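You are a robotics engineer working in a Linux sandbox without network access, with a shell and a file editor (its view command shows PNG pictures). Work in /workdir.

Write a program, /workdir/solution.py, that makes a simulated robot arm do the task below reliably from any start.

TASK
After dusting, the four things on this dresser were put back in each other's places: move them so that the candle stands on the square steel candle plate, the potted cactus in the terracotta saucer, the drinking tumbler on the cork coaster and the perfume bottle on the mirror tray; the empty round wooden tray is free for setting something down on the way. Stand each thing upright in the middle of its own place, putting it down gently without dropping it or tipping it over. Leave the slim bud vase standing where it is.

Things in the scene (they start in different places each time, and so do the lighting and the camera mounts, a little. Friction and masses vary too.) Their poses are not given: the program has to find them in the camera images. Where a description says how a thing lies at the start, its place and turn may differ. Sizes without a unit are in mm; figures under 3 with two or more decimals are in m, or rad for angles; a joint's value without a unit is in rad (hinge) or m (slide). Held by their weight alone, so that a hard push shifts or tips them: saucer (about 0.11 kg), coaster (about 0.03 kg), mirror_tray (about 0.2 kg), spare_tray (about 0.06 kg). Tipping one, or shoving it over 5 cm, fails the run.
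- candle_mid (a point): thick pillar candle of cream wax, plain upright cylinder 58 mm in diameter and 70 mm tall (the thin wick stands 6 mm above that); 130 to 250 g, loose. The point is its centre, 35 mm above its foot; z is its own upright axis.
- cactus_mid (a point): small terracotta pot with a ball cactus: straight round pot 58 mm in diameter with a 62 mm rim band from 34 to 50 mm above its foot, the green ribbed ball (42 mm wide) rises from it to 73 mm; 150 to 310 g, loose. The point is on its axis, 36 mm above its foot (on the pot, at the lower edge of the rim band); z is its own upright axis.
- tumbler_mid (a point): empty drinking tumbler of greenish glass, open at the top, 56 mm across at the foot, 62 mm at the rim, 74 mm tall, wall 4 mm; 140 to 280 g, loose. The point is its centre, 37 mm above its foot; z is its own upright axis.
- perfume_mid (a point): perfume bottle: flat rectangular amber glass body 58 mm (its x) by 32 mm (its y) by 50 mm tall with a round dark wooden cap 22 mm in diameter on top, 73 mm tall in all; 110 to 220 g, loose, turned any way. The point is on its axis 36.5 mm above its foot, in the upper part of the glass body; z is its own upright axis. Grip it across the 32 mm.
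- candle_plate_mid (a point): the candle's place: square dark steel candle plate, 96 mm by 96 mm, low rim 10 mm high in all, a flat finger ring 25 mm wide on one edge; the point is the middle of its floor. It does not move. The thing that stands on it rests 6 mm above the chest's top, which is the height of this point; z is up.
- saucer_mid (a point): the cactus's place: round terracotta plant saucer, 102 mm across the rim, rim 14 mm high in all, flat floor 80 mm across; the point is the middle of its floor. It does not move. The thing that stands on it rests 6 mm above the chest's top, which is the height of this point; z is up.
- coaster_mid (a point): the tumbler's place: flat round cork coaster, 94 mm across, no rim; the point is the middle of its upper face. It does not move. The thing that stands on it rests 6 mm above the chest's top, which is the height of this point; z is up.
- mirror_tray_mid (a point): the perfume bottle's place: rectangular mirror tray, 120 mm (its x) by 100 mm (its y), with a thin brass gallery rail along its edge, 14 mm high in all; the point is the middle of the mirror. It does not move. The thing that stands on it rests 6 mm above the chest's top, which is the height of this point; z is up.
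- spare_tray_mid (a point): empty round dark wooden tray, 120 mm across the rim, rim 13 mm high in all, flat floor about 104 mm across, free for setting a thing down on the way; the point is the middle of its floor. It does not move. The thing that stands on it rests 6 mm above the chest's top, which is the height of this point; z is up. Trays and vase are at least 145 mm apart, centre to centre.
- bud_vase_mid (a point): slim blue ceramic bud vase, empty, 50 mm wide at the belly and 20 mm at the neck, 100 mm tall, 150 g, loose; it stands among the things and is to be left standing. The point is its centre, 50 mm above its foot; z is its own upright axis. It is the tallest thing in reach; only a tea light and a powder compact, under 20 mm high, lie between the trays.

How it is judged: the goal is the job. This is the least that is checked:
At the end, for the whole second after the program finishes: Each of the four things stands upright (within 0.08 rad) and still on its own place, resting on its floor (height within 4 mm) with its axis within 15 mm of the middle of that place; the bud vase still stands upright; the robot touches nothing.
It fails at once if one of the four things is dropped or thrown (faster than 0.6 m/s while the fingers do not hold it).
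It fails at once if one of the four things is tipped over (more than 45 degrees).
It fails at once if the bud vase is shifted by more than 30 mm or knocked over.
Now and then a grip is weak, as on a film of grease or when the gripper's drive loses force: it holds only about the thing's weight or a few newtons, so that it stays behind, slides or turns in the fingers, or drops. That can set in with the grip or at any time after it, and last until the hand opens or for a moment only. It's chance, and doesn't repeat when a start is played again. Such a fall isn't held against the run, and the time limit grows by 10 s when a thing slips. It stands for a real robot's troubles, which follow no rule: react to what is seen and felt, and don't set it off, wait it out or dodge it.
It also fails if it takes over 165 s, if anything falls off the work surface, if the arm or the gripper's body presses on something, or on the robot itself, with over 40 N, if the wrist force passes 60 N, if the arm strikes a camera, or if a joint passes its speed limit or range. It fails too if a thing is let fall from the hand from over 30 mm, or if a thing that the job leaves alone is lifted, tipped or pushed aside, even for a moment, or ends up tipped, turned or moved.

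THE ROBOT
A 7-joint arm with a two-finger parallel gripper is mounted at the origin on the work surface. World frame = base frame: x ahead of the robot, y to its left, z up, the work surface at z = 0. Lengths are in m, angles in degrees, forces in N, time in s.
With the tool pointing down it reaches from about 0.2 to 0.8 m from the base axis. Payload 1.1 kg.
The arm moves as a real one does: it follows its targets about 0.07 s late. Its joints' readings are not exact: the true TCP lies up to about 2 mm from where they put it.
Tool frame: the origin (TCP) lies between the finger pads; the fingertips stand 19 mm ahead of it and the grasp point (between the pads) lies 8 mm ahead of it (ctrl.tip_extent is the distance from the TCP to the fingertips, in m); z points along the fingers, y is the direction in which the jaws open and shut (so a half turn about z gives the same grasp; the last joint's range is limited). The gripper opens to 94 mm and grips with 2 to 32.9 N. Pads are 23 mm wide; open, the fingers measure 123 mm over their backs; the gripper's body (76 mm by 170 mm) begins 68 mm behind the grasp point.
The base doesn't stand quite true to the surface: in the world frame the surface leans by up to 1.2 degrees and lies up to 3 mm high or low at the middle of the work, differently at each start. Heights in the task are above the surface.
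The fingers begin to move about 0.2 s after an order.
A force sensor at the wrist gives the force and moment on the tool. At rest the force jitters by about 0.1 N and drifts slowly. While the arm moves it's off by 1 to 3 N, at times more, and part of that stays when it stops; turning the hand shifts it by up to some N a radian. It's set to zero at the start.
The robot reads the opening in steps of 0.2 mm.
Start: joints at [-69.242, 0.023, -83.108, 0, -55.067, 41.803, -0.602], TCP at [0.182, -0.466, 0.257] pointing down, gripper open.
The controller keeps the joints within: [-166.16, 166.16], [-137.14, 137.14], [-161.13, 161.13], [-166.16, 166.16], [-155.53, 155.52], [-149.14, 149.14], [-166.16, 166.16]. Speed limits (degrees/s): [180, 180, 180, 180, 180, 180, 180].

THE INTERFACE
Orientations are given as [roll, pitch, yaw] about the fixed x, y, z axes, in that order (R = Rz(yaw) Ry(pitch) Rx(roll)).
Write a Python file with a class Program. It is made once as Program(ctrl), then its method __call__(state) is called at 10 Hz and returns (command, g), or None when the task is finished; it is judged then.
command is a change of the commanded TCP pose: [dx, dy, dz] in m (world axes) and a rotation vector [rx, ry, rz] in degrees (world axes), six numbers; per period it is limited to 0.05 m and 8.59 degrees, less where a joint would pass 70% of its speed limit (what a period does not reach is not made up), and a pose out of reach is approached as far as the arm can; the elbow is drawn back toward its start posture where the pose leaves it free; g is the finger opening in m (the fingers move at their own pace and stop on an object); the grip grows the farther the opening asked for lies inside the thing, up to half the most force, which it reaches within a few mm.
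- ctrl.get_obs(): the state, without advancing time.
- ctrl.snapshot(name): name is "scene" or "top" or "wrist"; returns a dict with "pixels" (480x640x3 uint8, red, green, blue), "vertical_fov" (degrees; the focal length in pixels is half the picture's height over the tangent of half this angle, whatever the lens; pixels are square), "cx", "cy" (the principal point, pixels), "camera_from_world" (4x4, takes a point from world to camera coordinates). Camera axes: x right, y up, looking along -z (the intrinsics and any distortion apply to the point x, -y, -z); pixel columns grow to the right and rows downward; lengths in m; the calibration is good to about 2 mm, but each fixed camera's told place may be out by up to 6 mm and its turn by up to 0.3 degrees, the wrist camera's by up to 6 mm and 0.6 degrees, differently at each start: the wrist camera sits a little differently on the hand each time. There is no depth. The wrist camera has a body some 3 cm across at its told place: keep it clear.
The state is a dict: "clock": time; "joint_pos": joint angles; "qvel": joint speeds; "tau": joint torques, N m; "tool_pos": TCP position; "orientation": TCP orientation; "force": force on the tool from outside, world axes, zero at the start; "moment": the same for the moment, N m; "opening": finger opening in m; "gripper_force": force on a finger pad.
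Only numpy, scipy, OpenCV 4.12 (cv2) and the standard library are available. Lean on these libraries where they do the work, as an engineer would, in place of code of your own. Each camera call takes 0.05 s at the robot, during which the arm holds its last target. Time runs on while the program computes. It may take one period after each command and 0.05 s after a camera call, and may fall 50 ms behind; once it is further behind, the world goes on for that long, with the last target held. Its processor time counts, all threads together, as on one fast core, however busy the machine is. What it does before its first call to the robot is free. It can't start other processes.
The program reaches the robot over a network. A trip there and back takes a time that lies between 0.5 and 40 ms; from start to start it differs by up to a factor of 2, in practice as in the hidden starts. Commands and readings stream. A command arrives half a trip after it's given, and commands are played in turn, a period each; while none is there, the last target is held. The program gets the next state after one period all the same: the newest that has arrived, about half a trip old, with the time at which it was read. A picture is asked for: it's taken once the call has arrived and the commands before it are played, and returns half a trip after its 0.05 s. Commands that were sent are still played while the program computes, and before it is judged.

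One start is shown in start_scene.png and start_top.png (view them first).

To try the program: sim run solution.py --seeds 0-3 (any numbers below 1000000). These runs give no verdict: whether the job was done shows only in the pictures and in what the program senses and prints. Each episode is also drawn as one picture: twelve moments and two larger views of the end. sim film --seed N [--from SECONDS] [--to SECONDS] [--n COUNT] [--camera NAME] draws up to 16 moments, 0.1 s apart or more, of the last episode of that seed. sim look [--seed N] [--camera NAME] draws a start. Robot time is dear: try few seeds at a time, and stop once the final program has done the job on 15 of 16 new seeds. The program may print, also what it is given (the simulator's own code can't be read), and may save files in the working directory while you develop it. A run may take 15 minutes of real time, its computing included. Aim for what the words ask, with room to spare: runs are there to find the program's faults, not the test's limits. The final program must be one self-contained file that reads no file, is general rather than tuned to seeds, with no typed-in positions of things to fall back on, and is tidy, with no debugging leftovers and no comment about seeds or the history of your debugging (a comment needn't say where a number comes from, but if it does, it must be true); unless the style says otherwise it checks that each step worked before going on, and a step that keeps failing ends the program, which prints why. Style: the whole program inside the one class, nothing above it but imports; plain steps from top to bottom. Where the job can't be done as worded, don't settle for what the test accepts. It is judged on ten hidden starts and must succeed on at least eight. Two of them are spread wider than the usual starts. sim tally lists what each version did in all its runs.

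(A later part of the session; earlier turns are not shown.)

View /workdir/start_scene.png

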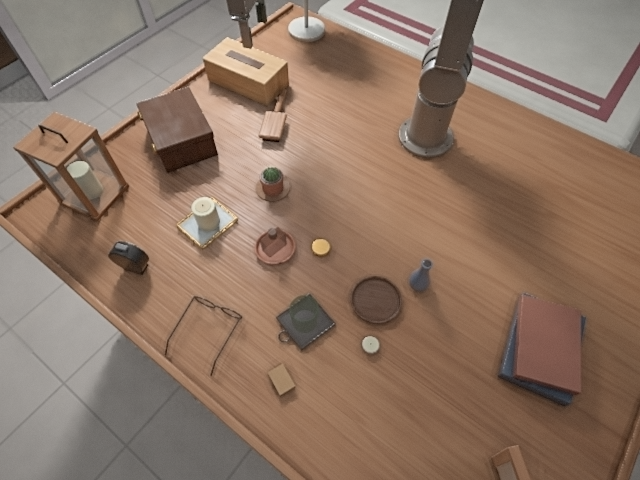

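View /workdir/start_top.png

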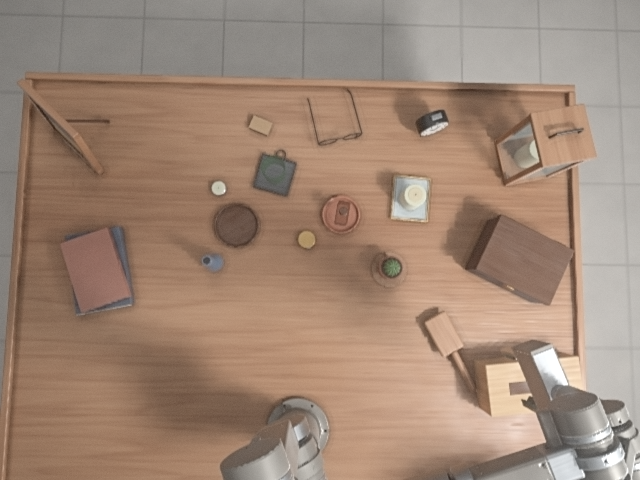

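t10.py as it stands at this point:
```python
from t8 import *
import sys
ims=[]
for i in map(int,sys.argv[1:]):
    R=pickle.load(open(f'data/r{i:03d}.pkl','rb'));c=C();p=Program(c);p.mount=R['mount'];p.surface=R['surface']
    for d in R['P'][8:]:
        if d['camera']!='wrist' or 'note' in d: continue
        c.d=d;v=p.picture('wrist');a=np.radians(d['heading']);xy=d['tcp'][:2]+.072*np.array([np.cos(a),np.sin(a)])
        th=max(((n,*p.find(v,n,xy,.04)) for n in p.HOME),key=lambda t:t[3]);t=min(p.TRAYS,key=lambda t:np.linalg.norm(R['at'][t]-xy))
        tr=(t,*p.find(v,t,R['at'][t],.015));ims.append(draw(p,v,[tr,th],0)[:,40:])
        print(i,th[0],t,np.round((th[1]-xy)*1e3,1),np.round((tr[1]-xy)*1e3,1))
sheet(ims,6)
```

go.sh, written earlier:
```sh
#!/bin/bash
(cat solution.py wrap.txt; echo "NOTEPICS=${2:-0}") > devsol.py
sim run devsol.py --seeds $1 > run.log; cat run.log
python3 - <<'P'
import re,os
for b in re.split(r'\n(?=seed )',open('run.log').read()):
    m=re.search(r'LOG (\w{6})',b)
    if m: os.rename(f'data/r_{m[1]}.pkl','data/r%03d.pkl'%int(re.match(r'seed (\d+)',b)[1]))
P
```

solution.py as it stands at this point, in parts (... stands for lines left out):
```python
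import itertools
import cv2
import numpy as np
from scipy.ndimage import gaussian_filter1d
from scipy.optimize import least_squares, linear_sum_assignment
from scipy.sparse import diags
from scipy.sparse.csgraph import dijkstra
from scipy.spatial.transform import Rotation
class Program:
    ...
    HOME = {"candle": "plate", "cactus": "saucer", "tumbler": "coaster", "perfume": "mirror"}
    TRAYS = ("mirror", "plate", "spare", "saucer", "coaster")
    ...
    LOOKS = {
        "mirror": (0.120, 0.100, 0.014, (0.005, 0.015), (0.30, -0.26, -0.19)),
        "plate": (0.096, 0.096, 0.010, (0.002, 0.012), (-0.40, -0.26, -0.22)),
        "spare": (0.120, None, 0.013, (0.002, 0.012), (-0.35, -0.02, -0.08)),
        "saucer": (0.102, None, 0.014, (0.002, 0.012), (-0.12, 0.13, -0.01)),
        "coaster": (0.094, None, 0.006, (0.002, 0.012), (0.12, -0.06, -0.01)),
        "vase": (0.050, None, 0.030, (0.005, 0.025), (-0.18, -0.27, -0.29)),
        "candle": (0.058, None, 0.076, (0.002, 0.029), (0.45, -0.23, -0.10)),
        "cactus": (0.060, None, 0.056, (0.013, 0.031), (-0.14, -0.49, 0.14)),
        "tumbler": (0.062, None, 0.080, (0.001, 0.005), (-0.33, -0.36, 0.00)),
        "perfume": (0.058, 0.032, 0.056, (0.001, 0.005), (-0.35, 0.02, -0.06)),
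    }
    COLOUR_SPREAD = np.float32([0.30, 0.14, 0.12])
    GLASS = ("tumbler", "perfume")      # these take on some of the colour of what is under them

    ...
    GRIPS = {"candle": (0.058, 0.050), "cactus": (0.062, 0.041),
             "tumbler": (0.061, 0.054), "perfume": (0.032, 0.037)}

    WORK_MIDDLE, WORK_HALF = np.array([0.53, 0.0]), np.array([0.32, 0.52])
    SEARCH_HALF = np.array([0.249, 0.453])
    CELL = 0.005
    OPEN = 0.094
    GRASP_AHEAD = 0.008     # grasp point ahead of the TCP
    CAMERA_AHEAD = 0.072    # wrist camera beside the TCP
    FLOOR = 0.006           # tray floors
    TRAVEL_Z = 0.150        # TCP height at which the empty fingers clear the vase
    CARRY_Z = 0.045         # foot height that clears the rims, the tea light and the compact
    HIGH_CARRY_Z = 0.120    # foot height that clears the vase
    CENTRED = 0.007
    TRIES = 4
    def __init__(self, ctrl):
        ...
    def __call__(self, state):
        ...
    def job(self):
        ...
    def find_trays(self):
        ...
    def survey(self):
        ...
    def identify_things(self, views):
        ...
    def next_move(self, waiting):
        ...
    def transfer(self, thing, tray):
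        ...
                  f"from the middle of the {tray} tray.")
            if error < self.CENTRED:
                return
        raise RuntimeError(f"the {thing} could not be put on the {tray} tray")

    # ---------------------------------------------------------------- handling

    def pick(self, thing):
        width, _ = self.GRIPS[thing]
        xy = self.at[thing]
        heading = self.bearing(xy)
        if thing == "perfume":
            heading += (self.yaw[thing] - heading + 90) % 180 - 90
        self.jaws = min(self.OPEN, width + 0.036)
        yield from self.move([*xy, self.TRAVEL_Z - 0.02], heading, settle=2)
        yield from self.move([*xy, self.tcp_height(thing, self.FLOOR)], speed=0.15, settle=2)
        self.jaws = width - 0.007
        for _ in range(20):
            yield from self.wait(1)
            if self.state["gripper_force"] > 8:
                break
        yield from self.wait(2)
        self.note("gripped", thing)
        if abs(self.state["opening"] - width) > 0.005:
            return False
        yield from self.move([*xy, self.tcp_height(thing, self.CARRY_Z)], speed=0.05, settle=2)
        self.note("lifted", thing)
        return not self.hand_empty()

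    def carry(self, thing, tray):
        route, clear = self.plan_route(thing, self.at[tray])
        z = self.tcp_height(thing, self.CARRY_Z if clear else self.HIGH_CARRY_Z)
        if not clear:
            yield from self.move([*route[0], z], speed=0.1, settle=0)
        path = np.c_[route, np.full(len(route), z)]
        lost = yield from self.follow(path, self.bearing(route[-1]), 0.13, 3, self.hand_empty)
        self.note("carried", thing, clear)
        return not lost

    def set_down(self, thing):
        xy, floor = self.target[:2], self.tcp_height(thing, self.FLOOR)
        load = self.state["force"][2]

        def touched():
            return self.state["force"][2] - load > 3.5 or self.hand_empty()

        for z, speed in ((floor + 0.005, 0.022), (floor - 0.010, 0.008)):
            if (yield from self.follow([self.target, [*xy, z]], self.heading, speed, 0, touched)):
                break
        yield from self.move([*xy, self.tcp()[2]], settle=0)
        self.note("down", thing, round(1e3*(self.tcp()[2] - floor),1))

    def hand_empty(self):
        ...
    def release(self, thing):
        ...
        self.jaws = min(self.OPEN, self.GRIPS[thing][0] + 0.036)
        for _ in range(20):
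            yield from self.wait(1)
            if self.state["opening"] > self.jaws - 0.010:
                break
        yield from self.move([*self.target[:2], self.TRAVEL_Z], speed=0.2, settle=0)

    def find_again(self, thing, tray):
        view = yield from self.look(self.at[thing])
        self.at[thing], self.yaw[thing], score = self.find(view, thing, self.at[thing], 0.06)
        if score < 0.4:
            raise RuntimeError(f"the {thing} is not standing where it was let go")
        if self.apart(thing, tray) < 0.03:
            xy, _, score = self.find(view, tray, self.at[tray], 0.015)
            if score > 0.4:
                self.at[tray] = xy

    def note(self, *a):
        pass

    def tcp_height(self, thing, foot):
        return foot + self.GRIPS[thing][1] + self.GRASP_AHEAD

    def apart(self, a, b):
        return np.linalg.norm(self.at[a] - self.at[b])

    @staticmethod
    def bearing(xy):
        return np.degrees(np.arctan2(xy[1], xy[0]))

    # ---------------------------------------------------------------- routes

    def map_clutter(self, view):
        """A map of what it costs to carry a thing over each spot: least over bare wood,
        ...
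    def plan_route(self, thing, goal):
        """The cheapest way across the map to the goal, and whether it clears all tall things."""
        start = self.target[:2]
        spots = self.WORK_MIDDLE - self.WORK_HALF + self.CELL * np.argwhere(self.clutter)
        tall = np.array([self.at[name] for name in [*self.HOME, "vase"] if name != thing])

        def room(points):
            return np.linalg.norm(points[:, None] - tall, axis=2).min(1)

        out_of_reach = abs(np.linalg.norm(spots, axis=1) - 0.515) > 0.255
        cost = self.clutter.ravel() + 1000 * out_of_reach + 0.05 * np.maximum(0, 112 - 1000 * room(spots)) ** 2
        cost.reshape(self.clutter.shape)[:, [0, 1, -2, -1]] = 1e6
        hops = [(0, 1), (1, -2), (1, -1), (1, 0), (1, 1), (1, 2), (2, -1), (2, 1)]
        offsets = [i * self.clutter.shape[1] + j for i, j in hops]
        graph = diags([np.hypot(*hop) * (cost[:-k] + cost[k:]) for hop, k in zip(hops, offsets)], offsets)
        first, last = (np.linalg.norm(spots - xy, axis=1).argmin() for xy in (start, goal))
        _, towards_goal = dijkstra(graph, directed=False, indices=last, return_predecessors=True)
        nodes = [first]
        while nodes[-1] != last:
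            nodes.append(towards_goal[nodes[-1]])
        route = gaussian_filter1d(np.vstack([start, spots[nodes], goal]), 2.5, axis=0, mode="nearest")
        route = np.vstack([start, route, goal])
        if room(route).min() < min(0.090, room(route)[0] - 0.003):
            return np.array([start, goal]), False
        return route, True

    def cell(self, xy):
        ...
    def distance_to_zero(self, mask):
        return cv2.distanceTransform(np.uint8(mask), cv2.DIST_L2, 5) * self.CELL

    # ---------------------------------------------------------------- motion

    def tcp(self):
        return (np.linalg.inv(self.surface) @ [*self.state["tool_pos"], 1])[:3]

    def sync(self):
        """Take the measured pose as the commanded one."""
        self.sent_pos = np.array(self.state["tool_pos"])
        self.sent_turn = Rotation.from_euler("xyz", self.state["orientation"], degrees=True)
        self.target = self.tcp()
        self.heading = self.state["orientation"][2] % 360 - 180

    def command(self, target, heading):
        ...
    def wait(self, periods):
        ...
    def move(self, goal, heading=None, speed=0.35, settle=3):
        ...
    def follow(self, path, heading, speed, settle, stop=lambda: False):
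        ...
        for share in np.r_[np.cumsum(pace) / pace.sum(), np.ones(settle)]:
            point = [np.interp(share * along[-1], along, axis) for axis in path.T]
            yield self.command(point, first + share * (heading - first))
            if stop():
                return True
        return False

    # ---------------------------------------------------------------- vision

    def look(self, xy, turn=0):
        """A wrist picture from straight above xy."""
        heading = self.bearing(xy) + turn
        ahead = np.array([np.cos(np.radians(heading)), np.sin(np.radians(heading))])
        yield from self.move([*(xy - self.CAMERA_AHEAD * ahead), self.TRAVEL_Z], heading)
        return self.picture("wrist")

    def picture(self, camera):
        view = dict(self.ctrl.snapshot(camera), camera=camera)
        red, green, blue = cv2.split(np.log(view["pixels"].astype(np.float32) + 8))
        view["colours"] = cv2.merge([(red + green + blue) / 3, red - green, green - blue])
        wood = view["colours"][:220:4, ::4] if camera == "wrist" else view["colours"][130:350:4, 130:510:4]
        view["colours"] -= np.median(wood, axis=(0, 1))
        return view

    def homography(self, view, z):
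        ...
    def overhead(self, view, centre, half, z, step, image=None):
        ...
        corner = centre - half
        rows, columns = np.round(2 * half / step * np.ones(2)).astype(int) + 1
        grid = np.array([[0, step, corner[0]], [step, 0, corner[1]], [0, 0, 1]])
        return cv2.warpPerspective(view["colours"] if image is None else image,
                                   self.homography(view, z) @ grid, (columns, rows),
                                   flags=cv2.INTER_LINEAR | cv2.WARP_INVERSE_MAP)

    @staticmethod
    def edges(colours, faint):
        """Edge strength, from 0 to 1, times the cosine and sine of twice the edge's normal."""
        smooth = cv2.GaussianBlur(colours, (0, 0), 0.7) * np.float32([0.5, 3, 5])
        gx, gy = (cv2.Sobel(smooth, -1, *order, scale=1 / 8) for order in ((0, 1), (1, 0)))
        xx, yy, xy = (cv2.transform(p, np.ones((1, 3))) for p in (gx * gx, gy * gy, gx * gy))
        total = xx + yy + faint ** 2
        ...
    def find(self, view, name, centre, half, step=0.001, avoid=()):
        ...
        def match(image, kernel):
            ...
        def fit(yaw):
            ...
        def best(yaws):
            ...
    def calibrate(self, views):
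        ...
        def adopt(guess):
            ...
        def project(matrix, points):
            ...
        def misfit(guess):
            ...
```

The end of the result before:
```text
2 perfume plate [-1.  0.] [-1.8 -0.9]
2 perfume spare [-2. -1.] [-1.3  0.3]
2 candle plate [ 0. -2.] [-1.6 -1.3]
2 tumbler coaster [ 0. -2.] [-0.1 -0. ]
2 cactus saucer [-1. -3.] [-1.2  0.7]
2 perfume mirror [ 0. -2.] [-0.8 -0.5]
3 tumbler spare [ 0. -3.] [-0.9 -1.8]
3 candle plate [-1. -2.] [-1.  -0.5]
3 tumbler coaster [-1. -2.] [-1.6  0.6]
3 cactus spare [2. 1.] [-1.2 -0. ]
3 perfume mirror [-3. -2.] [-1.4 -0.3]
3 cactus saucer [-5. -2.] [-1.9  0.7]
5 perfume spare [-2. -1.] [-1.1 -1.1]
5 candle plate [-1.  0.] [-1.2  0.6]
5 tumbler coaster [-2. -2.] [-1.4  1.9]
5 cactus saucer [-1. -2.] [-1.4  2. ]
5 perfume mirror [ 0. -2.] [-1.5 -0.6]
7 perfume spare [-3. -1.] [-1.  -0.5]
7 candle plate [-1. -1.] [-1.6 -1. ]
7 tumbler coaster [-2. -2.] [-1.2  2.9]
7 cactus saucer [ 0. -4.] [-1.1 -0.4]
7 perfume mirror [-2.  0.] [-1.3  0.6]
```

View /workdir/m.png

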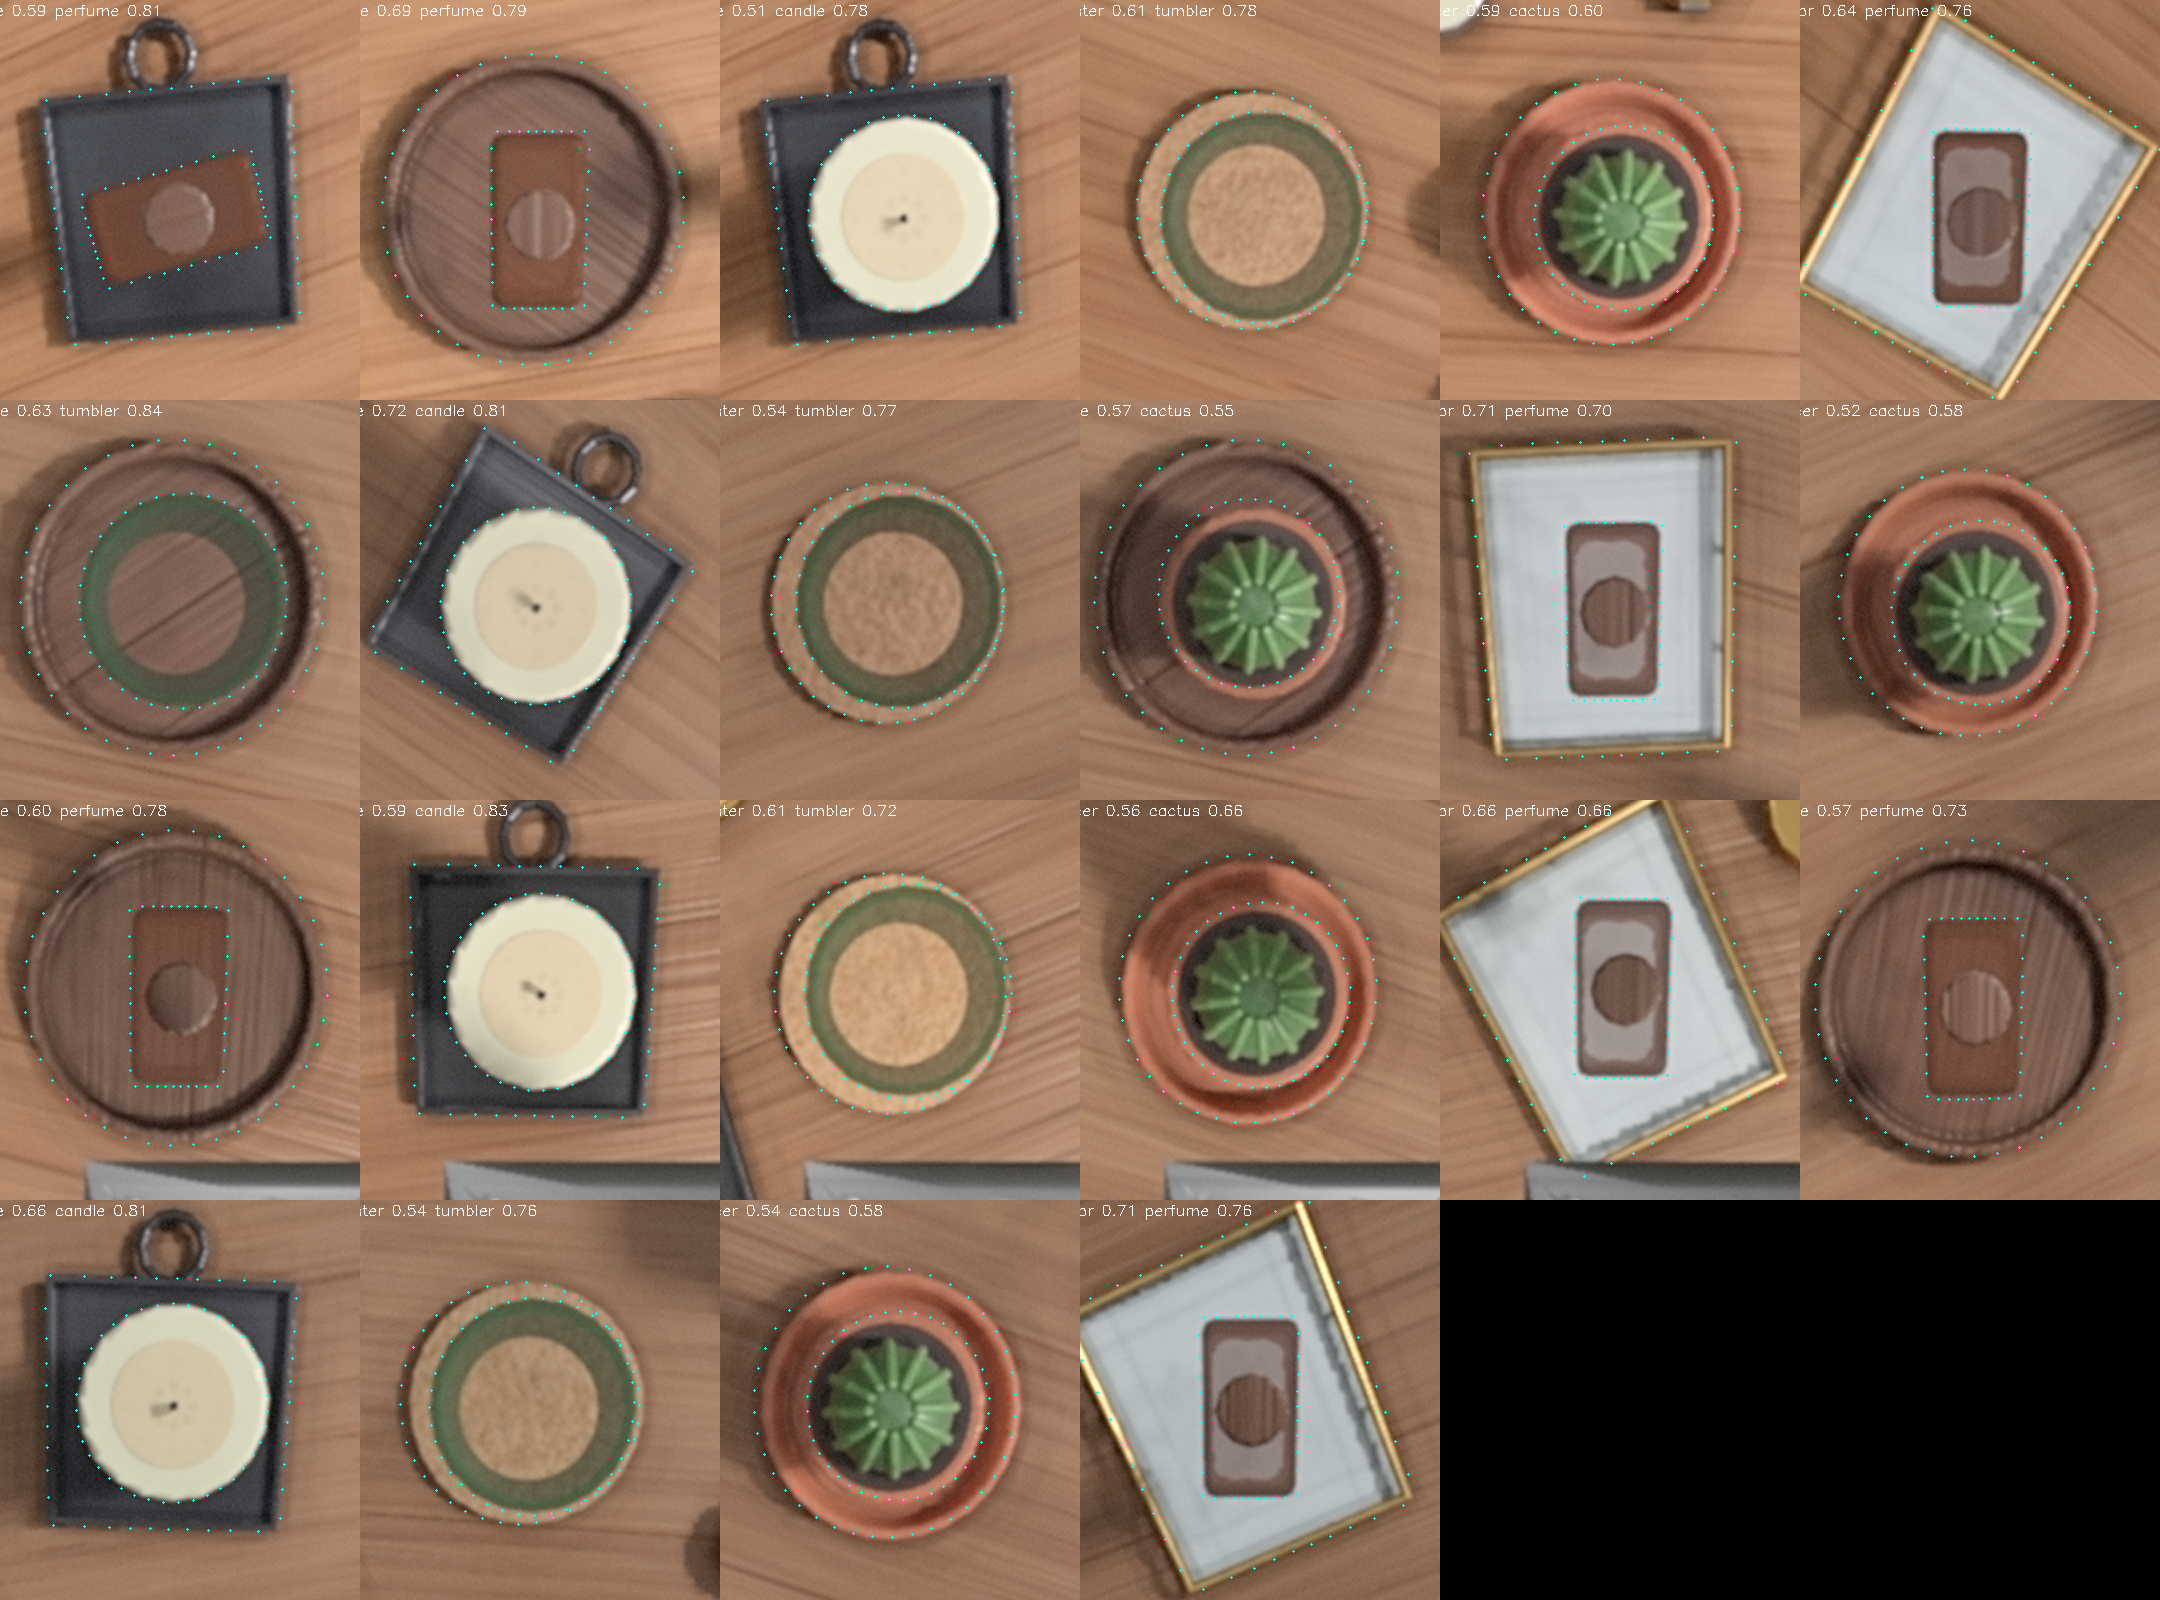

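```bash
cd /workdir; python3 - <<'E'
s=open('solution.py').read()
def sub(a,b,new):
    global s
    i=s.index(a);j=s.index(b,i);s=s[:i]+new+s[j:]
s=s.replace('"cactus": (0.060, None, 0.056, (0.013, 0.031)','"cactus": (0.053, None, 0.056, (0.009, 0.027)')
s=s.replace("    CAMERA_AHEAD = 0.072    # wrist camera beside the TCP","    CAMERA = (0.072, 0.006) # wrist camera from the TCP: along the heading, and to its left")
sub('        heading = self.bearing(xy) + turn','    def picture','''        heading = self.bearing(xy) + turn
        yield from self.move([*(xy - self.turned(self.CAMERA, heading)), self.TRAVEL_Z], heading)
        return self.picture("wrist")

''')
sub('    def pick','        self.jaws = width - 0.007','''    def pick(self, thing):
        """Grip the thing and lift it to carrying height. Returns whether it came along."""
        width, xy = self.GRIPS[thing][0], self.at[thing]
        on_tray = min(self.apart(thing, tray) for tray in self.TRAYS) < 0.075
        self.jaws = min(self.OPEN, width + 0.036)
        yield from self.move([*xy, self.TRAVEL_Z], self.grip_heading(thing))
        yield from self.move([*xy, self.tcp_height(thing, self.FLOOR * on_tray)], speed=0.12)
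''')
s=s.replace("speed=0.05, settle=2)","speed=0.04)")
s=s.replace("    def carry(",'''    def grip_heading(self, thing):
        """Across the perfume's flat sides; else as near radial as the neighbours allow."""
        xy = self.at[thing]
        radial = self.bearing(xy)
        if thing == "perfume":
            return radial + (self.yaw[thing] - radial + 90) % 180 - 90

        def room(heading):
            fingers = xy + self.turned([[0, 0.055], [0, -0.055]], heading)
            return min(0.065, self.room(fingers, thing).min())

        return max(radial + np.array([0, 30, -30, 60, -60, 90]), key=room)

    def carry(''')
s=s.replace("""        lost = yield from self.follow(path, self.bearing(route[-1]), 0.13, 3, self.hand_empty)
        self.note("carried", thing, clear)
        return not lost
""","""        if (yield from self.follow(path, self.bearing(route[-1]), 0.13, self.hand_empty)):
            return False
        yield from self.arrive()
        self.note("carried", thing, clear)
        return not self.hand_empty()
""")
s=s.replace("self.heading, speed, 0, touched","self.heading, speed, touched").replace("settle=0","exact=False")
sub('    def find_again','    def note','''    def find_again(self, thing, tray):
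        """Measure where the thing stands now, and the tray if it is on it."""
        for _ in range(3):
            guess = self.at[thing]
            view = yield from self.look(guess)
            self.at[thing], self.yaw[thing], score = self.find(view, thing, guess, 0.08)
            self.note("seen", thing, round(score, 2), self.at[thing] - guess)
            if score > 0.45 and np.linalg.norm(self.at[thing] - guess) < 0.02:
                break
        else:
            raise RuntimeError(f"the {thing} is not standing where it left the hand; it may have tipped over")
        if self.apart(thing, tray) < 0.04:
            xy, _, score = self.find(view, tray, self.at[tray], 0.025)
            if score > 0.4:
                self.at[tray] = xy

''')
s=s.replace('''    @staticmethod
    def bearing''','''    def room(self, points, thing):
        """Distance from each point to the axis of the nearest tall thing other than this one."""
        tall = np.array([self.at[name] for name in [*self.HOME, "vase"] if name != thing])
        return np.linalg.norm(points[:, None] - tall, axis=2).min(1)

    @staticmethod
    def turned(xy, degrees):
        return np.array(xy) @ Rotation.from_euler("z", -degrees, degrees=True).as_matrix()[:2, :2]

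    @staticmethod
    def bearing''')
sub('        tall = np.array([self.at[name] for name in [*self.HOME, "vase"] if name != thing])\n\n','        out_of_reach','')
s=s.replace("""        cost = self.clutter.ravel() + 1000 * out_of_reach + 0.05 * np.maximum(0, 112 - 1000 * room(spots)) ** 2
        cost.reshape(self.clutter.shape)[:, [0, 1, -2, -1]] = 1e6
""","""        too_near = np.maximum(0, 0.112 - self.room(spots, thing))
        cost = self.clutter.ravel() + 1000 * out_of_reach + 5e4 * too_near ** 2
        cost.reshape(self.clutter.shape)[:, [0, 1, -2, -1]] = 1e6   # no hops around the map's sides
""").replace("""        if room(route).min() < min(0.090, room(route)[0] - 0.003):""","""        room = self.room(route, thing)
        if room.min() < min(0.090, room[0] - 0.003):""")
sub('    def move(','    # ---------------------------------------------------------------- vision','''    def move(self, goal, heading=None, speed=0.35, exact=True):
        yield from self.follow([self.target, goal], self.heading if heading is None else heading, speed)
        if exact:
            yield from self.arrive()

    def follow(self, path, heading, speed, stop=lambda: False):
        """Run along a path, easing in and out. Returns True if stop() cut it short."""
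        path, first = np.array(path), self.heading
        along = np.r_[0, np.cumsum(np.linalg.norm(np.diff(path, axis=0), axis=1) + 1e-9)]
        cruise = 10 * max(along[-1] / speed, abs(heading - first) / 70)     # in periods
        ramp = int(np.clip(max(speed * 35, abs(heading - first) / 10), 1, min(6, cruise + 2)))
        pace = np.convolve(np.ones(int(cruise) + 1), np.ones(ramp))
        for share in np.cumsum(pace) / pace.sum():
            point = [np.interp(share * along[-1], along, axis) for axis in path.T]
            yield self.command(point, first + share * (heading - first))
            if stop():
                return True
        return False

    def arrive(self):
        """Wait for the arm to reach its target, making up for any motion the controller left out."""
        goal, heading = self.target, self.heading
        for _ in range(3):
            yield from self.wait(2)
            for _ in range(8):
                yield from self.wait(1)
                if np.linalg.norm(self.tcp() - goal) < 0.003 and abs(self.hand_heading() - heading) < 1:
                    return
            self.note("resync")
            self.sync()
            yield from self.follow([self.target, goal], heading, 0.05)
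        raise RuntimeError(f"the arm cannot reach {np.round(goal, 3)}")

''')
s=s.replace('''        self.heading = self.state["orientation"][2] % 360 - 180
''','''        self.heading = self.hand_heading()
''').replace('''    def sync(self):''','''    def hand_heading(self):
        return self.state["orientation"][2] % 360 - 180

    def sync(self):''')
open('solution.py','w').write(s)
w=open('wrap.txt').read()
w=w.replace("        r = super().__call__(st)\n","""        r = super().__call__(st)
        if getattr(s, 'fuse', None) is not None and r is not None:
            s.fuse -= 1
            if s.fuse == 0: s.g0 = st['opening'] + 0.001; print('   INJECT', round(st['clock'], 1), np.round(s.tcp(), 3))
            if -2 < s.fuse <= 0: r = (r[0], s.g0)
""").replace("    def note(","""    def carry(s, thing, tray):
        s.done = getattr(s, 'done', set())
        if INJECT and (thing, tray) not in s.done:
            s.done.add((thing, tray)); d = np.linalg.norm(s.at[tray] - s.at[thing])
            s.fuse = 1 + int(np.random.default_rng(int(d * 1e5)).uniform(0.1, 0.9) * d / 0.013)
        return (yield from super().carry(thing, tray))
    def note(""")
open('wrap.txt','w').write(w)
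g=open('go.sh').read().replace('NOTEPICS=${2:-0}','NOTEPICS=${2:-0};INJECT=${3:-0}');open('go.sh','w').write(g)
E
python3 t10.py 2 3 5 7 | grep cactus; ./go.sh 8-9 0 1 | cut -c1-130 | grep -v "stands on"
```

```text
2 cactus saucer [ 0. -1.] [-1.2  0.7]
3 cactus spare [-1. -1.] [-1.2 -0. ]
3 cactus saucer [-4.  0.] [-1.9  0.7]
5 cactus saucer [-1.  1.] [-1.4  2. ]
7 cactus saucer [-2. -1.] [-1.1 -0.4]
seed 8: ran (159.99 s, 1.24 s of it while the program computed)
  peaks (forces smoothed over 0.04 s; joint_speed as a share of its limit): {'wrist_N': 11.74, 'joint_speed': 0.5}
  printed:
       19.8 gripped candle open 0.057816 gf 16.4 F [0.  0.6 0.9] err [ 0.5 -0.2  0.5]
       21.1 lifted candle open 0.057617999999999996 gf 16.4 F [ 0.4  0.3 -1.6] err [ 0.8 -0.1  1.6]
       INJECT 21.8 [ 0.498 -0.282  0.106]
       24.4 seen candle 0.84 [ 0.009 -0.002] open 0.09405 gf 0.0 F [ 0.9  0.3 -0.2] err [ 0.1 -0.8  2.4]
    24.4 s: the candle is 28 mm from the middle of the spare tray.
       27.4 gripped candle open 0.057617999999999996 gf 16.4 F [0.6 0.5 0.1] err [ 0.1 -0.2  0.5]
       28.7 lifted candle open 0.057617999999999996 gf 16.4 F [ 0.5  0.2 -2.1] err [ 0.7 -0.3  1.5]
       29.6 carried candle True open 0.057617999999999996 gf 16.4 F [ 0.8 -0.2 -1.9] err [ 0.3 -0.2  1.3]
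       32.3 down candle 0.2 open 0.057617999999999996 gf 16.4 F [0.6 0.3 4.7] err [ 0.8 -1.3 -0.2]
       34.7 seen candle 0.8 [ 0.007 -0.005] open 0.09405 gf 0.0 F [ 0.7  0.4 -0. ] err [ 0.4 -0.8  2.5]
    34.7 s: the candle is 10 mm from the middle of the spare tray.
       37.8 gripped candle open 0.057617999999999996 gf 16.4 F [ 0.5 -0.2  0.6] err [ 0.1 -0.2  0.5]
       39.1 lifted candle open 0.057617999999999996 gf 16.4 F [ 0.6  0.2 -1.7] err [ 0.7 -0.3  1.5]
       39.6 carried candle True open 0.057617999999999996 gf 16.4 F [ 0.6  0.  -1.8] err [ 0.6 -0.6  2.4]
       41.8 down candle 4.2 open 0.057617999999999996 gf 16.5 F [-1.   1.4  6.9] err [ 0.5 -0.5 -0. ]
       44.2 seen candle 0.85 [ 0.    -0.001] open 0.09405 gf 0.0 F [0.7 0.4 0.4] err [ 0.6 -0.4  2.5]
    44.2 s: the candle is 1 mm from the middle of the spare tray.
       48.6 gripped tumbler open 0.06118199999999999 gf 16.4 F [1.5 0.8 0.8] err [-0.  -0.4  0.5]
       49.9 lifted tumbler open 0.06118199999999999 gf 16.5 F [ 1.9  1.  -2. ] err [0.4 0.  1.4]
       INJECT 52.2 [0.39  0.052 0.108]
       55.9 carried tumbler True open 0.06118199999999999 gf 16.5 F [ 0.8  0.1 -2.1] err [ 0.3 -0.5  0.8]
       58.4 down tumbler 1.5 open 0.06118199999999999 gf 16.4 F [0.3 1.5 3.3] err [ 0.2 -0.8 -0. ]
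       60.8 seen tumbler 0.75 [ 0.002 -0.002] open 0.09405 gf 0.0 F [ 0.6 -0.1 -0.2] err [ 0.6 -0.6  2.9]
    60.8 s: the tumbler is 8 mm from the middle of the coaster tray.
       63.7 gripped tumbler open 0.06118199999999999 gf 16.4 F [ 0.8 -0.5  1.5] err [ 0.3 -0.4  0.6]
       65.0 lifted tumbler open 0.06118199999999999 gf 16.5 F [ 0.8  0.2 -1.7] err [ 0.7 -0.4  1.6]
       65.5 carried tumbler True open 0.06118199999999999 gf 16.5 F [ 0.8  0.1 -2.4] err [ 0.5 -0.7  2.5]
       68.1 down tumbler 0.6 open 0.06118199999999999 gf 16.4 F [-0.2  0.6  2.4] err [ 0.2 -0.4  0. ]
       70.5 seen tumbler 0.8 [-0.002  0.   ] open 0.09405 gf 0.0 F [ 0.9 -0.3 -0.2] err [ 0.8 -0.1  2.8]
    70.5 s: the tumbler is 6 mm from the middle of the coaster tray.
       73.6 gripped candle open 0.057816 gf 14.1 F [ 0.6 -0.3 -0.5] err [ 0.1 -1.3  0.6]
       74.9 lifted candle open 0.057617999999999996 gf 16.4 F [ 0.8 -0.1 -1.8] err [ 0.4 -0.7  1.4]
       INJECT 78.0 [0.367 0.107 0.102]
       80.6 seen candle 0.9 [ 0.014 -0.005] open 0.09405 gf 0.0 F [ 1.7  1.1 -0. ] err [ 0.8 -0.2  2.5]
    80.6 s: the candle is 129 mm from the middle of the plate tray.
       83.7 gripped candle open 0.057617999999999996 gf 16.4 F [ 1.5  0.4 -0. ] err [ 0.2 -0.6  0.5]
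       85.2 lifted candle open 0.057617999999999996 gf 16.4 F [ 1.8  0.5 -1.8] err [ 0.5 -0.3  1.4]
       86.9 carried candle True open 0.057617999999999996 gf 16.4 F [ 1.6  0.5 -1.9] err [-0.2  0.1  0.8]
       89.6 down candle -0.0 open 0.057617999999999996 gf 16.4 F [ 0.8 -0.1  6.3] err [ 0.2  0.2 -0. ]
       92.0 seen candle 0.81 [0.001 0.   ] open 0.09405 gf 0.0 F [ 1.8  0.6 -0.2] err [ 0.6 -0.1  2.5]
    92.0 s: the candle is 1 mm from the middle of the plate tray.
       96.0 gripped perfume open 0.031878 gf 16.4 F [ 1.6  0.7 -0.3] err [0.1 0.  0.5]
       97.3 lifted perfume open 0.031878 gf 16.4 F [ 1.5  0.7 -1.7] err [0.6 0.2 1.5]
       INJECT 98.1 [ 0.453 -0.024  0.092]
       100.9 seen perfume 0.69 [ 0.001 -0.002] open 0.067914 gf 0.0 F [0.9 0.4 0.2] err [1.  0.  2.8]
    100.9 s: the perfume is 159 mm from the middle of the spare tray.
       104.3 gripped perfume open 0.031878 gf 16.4 F [ 0.9 -0.  -0.2] err [ 0.2 -0.3  0.5]
       105.8 lifted perfume open 0.031878 gf 16.4 F [ 1.2  0.1 -2.4] err [ 0.6 -0.1  1.4]
       107.7 carried perfume True open 0.031878 gf 16.4 F [ 0.7  0.1 -1.8] err [-0.1 -0.3  1.1]
       110.2 down perfume 1.3 open 0.031878 gf 16.4 F [-0.3  0.6  4.4] err [ 0.3 -1.3 -0. ]
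       112.6 seen perfume 0.76 [ 0.001 -0.002] open 0.067914 gf 0.0 F [ 0.8 -0.2  0.1] err [ 0.6 -0.5  2.5]
    112.6 s: the perfume is 2 mm from the middle of the spare tray.
       117.2 gripped cactus open 0.061577999999999994 gf 16.5 F [2.2 1.3 1.6] err [ 0.4 -0.2  0.5]
       118.5 lifted cactus open 0.061577999999999994 gf 16.4 F [ 1.6  0.3 -1.9] err [ 0.4 -0.2  1.6]
       INJECT 119.2 [0.58  0.27  0.095]
       121.7 seen cactus 0.66 [-0.019  0.044] open 0.09405 gf 0.0 F [ 1.6 -0.  -0. ] err [0.3 0.4 2.7]
       122.5 seen cactus 0.61 [ 0.    -0.001] open 0.09405 gf 0.0 F [ 1.6  0.3 -0.1] err [-0.2  0.3  0.2]
    122.5 s: the cactus is 248 mm from the middle of the saucer tray.
       125.7 gripped cactus open 0.061577999999999994 gf 16.5 F [1.3 0.5 0.3] err [ 0.1 -0.2  0.5]
       127.2 lifted cactus open 0.061577999999999994 gf 16.5 F [ 1.3  0.4 -2.4] err [ 0.5 -0.3  1.5]
       130.0 carried cactus True open 0.061577999999999994 gf 16.5 F [ 1.1 -0.1 -2.2] err [-0.  -0.7  0.9]
       132.3 down cactus 2.6 open 0.061577999999999994 gf 16.5 F [0.1 0.8 3.6] err [ 0.2 -0.8 -0. ]
       134.7 seen cactus 0.62 [ 0.    -0.001] open 0.09405 gf 0.0 F [1.6 0.  0.1] err [0.5 0.1 2.5]
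    134.7 s: the cactus is 3 mm from the middle of the saucer tray.
       138.4 gripped perfume open 0.032076 gf 16.4 F [1.  0.4 0.6] err [-0.  -0.5  0.5]
       139.7 lifted perfume open 0.032076 gf 16.4 F [ 0.8 -0.  -2. ] err [ 0.7 -0.3  1.4]
       INJECT 141.1 [ 0.408 -0.108  0.091]
       143.9 seen perfume 0.68 [-0.016  0.   ] open 0.067914 gf 0.0 F [1.2 0.2 0.2] err [ 0.7 -0.7  2.5]
    143.9 s: the perfume is 422 mm from the middle of the mirror tray.
       147.0 gripped perfume open 0.031878 gf 16.4 F [ 0.8  0.1 -0.1] err [ 0.1 -0.5  0.5]
       148.5 lifted perfume open 0.031878 gf 16.4 F [ 1.4 -0.  -1.8] err [0.6 0.  1.4]
       152.6 carried perfume True open 0.031878 gf 16.4 F [ 1.4  0.4 -1.8] err [-0.   0.1  0.8]
       155.8 down perfume -4.0 open 0.031878 gf 16.4 F [0.9 0.9 2.9] err [ 0.8 -0.4 -0. ]
       158.4 seen perfume 0.75 [ 0.002 -0.001] open 0.067914 gf 0.0 F [ 1.3  0.6 -0. ] err [ 0.3 -0.4  2.6]
    158.4 s: the perfume is 3 mm from the middle of the mirror tray.
    All four things are in their places at 158.4 s.
    LOG 778336 [-2.3 -0.7  0.3] [   3.1    3.4 1000.    -1.4]
seed 9: ran (133.71 s, 1.21 s of it while the program computed)
  peaks (forces smoothed over 0.04 s; joint_speed as a share of its limit): {'wrist_N': 7.93, 'joint_speed': 0.45}
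  printed:
       18.8 gripped perfume open 0.031878 gf 16.4 F [-0.   0.8  1.6] err [ 0.4 -0.5  0.5]
       20.1 lifted perfume open 0.031878 gf 16.4 F [-0.4  0.5 -2. ] err [ 0.5 -0.7  1.6]
       INJECT 21.1 [ 0.659 -0.067  0.091]
       23.9 seen perfume 0.66 [0.002 0.021] open 0.067914 gf 0.0 F [-0.3  0.1 -0.5] err [ 0.5 -0.1  2.7]
       24.5 seen perfume 0.66 [0.    0.002] open 0.067914 gf 0.0 F [ 0.   0.2 -0.3] err [-0.2 -1.5 -1.1]
    24.5 s: the perfume is 130 mm from the middle of the spare tray.
       27.7 gripped perfume open 0.031878 gf 16.4 F [-0.9  0.7  0.7] err [0.5 0.6 0.4]
       29.2 lifted perfume open 0.031878 gf 16.4 F [-0.1  0.4 -1.8] err [ 0.4 -0.8  1.6]
       30.9 carried perfume True open 0.031878 gf 16.4 F [-0.5  0.3 -1.3] err [-0.2 -0.9  0.5]
       33.6 down perfume 0.7 open 0.031878 gf 16.4 F [-1.2  0.7  5.1] err [ 0.7 -1.1 -0. ]
       36.1 seen perfume 0.78 [-0.001 -0.002] open 0.067914 gf 0.0 F [-0.   0.6 -0.7] err [ 0.5 -0.1  2.9]
    36.1 s: the perfume is 2 mm from the middle of the spare tray.
       39.9 gripped candle open 0.057617999999999996 gf 16.4 F [-0.2  0.1 -0.2] err [0.2 0.2 0.5]
       41.2 lifted candle open 0.057617999999999996 gf 16.4 F [-0.5  0.1 -2.3] err [0.5 0.1 1.4]
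       INJECT 42.3 [0.596 0.036 0.104]
       45.0 seen candle 0.84 [0.005 0.01 ] open 0.09405 gf 0.0 F [ 0.   0.4 -0.3] err [ 0.5 -0.5  2.6]
    45.0 s: the candle is 9 mm from the middle of the plate tray.
       48.2 gripped candle open 0.057617999999999996 gf 16.4 F [-0.5  0.4  0.6] err [ 0.3 -0.2  0.5]
       49.5 lifted candle open 0.057617999999999996 gf 16.4 F [-0.7  0.4 -2.5] err [0.4 0.  1.6]
       50.0 carried candle True open 0.057617999999999996 gf 16.4 F [-0.7  0.5 -2.5] err [0.7 0.8 2. ]
       52.9 down candle 0.5 open 0.057617999999999996 gf 16.4 F [-2.2  0.2  7.3] err [ 1.  -0.5 -0. ]
       55.4 seen candle 0.84 [ 0.001 -0.001] open 0.09405 gf 0.0 F [-0.2 -0.  -0.5] err [ 0.3 -0.5  2.6]
    55.4 s: the candle is 2 mm from the middle of the plate tray.
       59.4 gripped perfume open 0.031878 gf 16.4 F [-0.   0.4  0.3] err [ 0.2 -0.9  0.5]
       60.7 lifted perfume open 0.031878 gf 16.4 F [-0.2  0.2 -1.8] err [ 0.5 -0.3  1.6]
       INJECT 62.3 [ 0.522 -0.151  0.094]
       65.0 seen perfume 0.63 [ 0.013 -0.024] open 0.067914 gf 0.0 F [-0.2  0.2  0.1] err [ 0.7 -0.4  2.9]
       65.5 seen perfume 0.6 [ 0.001 -0.001] open 0.067914 gf 0.0 F [-0.1  0.5 -0.5] err [-1.2 -0.6 -1.1]
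    65.5 s: the perfume is 159 mm from the middle of the mirror tray.
       68.7 gripped perfume open 0.032076 gf 16.4 F [-0.2  0.7 -0.2] err [0.1 0.2 0.5]
       70.2 lifted perfume open 0.032076 gf 16.4 F [-0.3 -0.2 -1.8] err [ 0.4 -1.1  1.5]
       72.1 carried perfume True open 0.032076 gf 16.4 F [-0.5  0.4 -2. ] err [-0.8  0.1  0.7]
       74.7 down perfume 0.1 open 0.032076 gf 16.4 F [-1.1  0.2  3.5] err [ 0.2 -0.5  0. ]
       77.0 seen perfume 0.66 [-0.001 -0.002] open 0.067914 gf 0.0 F [-0.3  0.2  0.1] err [ 0.7 -0.   2.9]
    77.0 s: the perfume is 2 mm from the middle of the mirror tray.
       80.6 gripped tumbler open 0.06138 gf 16.4 F [-0.8  0.9  1.3] err [-0.1  0.1  0.5]
       81.9 lifted tumbler open 0.06138 gf 16.5 F [-0.5  0.4 -2.5] err [0.3 0.3 1.5]
       INJECT 85.0 [ 0.44  -0.076  0.107]
       87.6 carried tumbler True open 0.061577999999999994 gf 16.5 F [-0.7  0.2 -2.3] err [-0.1 -1.   0.1]
       90.1 down tumbler 2.7 open 0.061577999999999994 gf 16.3 F [-1.5  0.9  5.9] err [ 0.7 -1.3 -0. ]
       92.5 seen tumbler 0.83 [ 0.001 -0.002] open 0.09405 gf 0.0 F [-0.3  0.6 -0.3] err [ 0.5 -0.2  2.7]
    92.5 s: the tumbler is 2 mm from the middle of the spare tray.
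       97.1 gripped cactus open 0.061577999999999994 gf 16.5 F [-0.4  0.7  1.9] err [0.2 0.  0.4]
       98.4 lifted cactus open 0.061577999999999994 gf 16.4 F [-0.5  0.7 -2.5] err [0.2 0.1 1.6]
       INJECT 99.2 [0.606 0.25  0.098]
       101.7 seen cactus 0.67 [0.053 0.001] open 0.09405 gf 0.0 F [-1.2  0.5 -0.4] err [0.3 0.1 2.5]
       102.4 seen cactus 0.61 [0.001 0.001] open 0.09405 gf 0.0 F [-1.2  0.8 -0.4] err [-1.5 -1.3 -1.3]
    102.4 s: the cactus is 100 mm from the middle of the saucer tray.
       105.6 gripped cactus open 0.061577999999999994 gf 16.5 F [-1.5  1.   0.3] err [ 0.2 -0.3  0.5]
       107.1 lifted cactus open 0.061577999999999994 gf 16.4 F [-0.7  0.6 -3.1] err [ 0.5 -0.2  1.6]
       108.5 carried cactus True open 0.061577999999999994 gf 16.4 F [-0.6  0.8 -3. ] err [ 0.2 -0.6  1.3]
       111.1 down cactus 0.7 open 0.061577999999999994 gf 16.5 F [-2.4  0.3  2.5] err [ 0.  -0.2  0. ]
       113.5 seen cactus 0.65 [-0.001 -0.001] open 0.09405 gf 0.0 F [-0.7  0.6 -0.5] err [0.1 0.2 2.6]
    113.5 s: the cactus is 1 mm from the middle of the saucer tray.
       117.8 gripped tumbler open 0.06138 gf 16.4 F [-1.1  0.7  0.7] err [-0.  -1.4  0.5]
       119.2 lifted tumbler open 0.06138 gf 16.5 F [ 0.   0.3 -2.4] err [ 0.3 -0.6  1.6]
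       INJECT 120.0 [ 0.588 -0.212  0.111]
       127.2 carried tumbler True open 0.061577999999999994 gf 16.5 F [-0.7  0.6 -2.3] err [-0.3  0.6  0.6]
       129.7 down tumbler 1.8 open 0.061577999999999994 gf 16.4 F [-2.5 -0.3  2.1] err [ 0.4 -0.6  0. ]
       132.3 seen tumbler 0.64 [ 0.    -0.003] open 0.09405 gf 0.0 F [-0.7  0.6 -0.7] err [ 0.6 -0.5  2.8]
    132.3 s: the tumbler is 5 mm from the middle of the coaster tray.
    All four things are in their places at 132.3 s.
    LOG 11fab7 [ 0.9 -1.3  0.4] [-13.1  -4.5 999.9   8.3]
seed 8 drawn, picture: /workdir/pics/film_41_8.png
seed 9 drawn, picture: /workdir/pics/film_41_9.png
2 run
```

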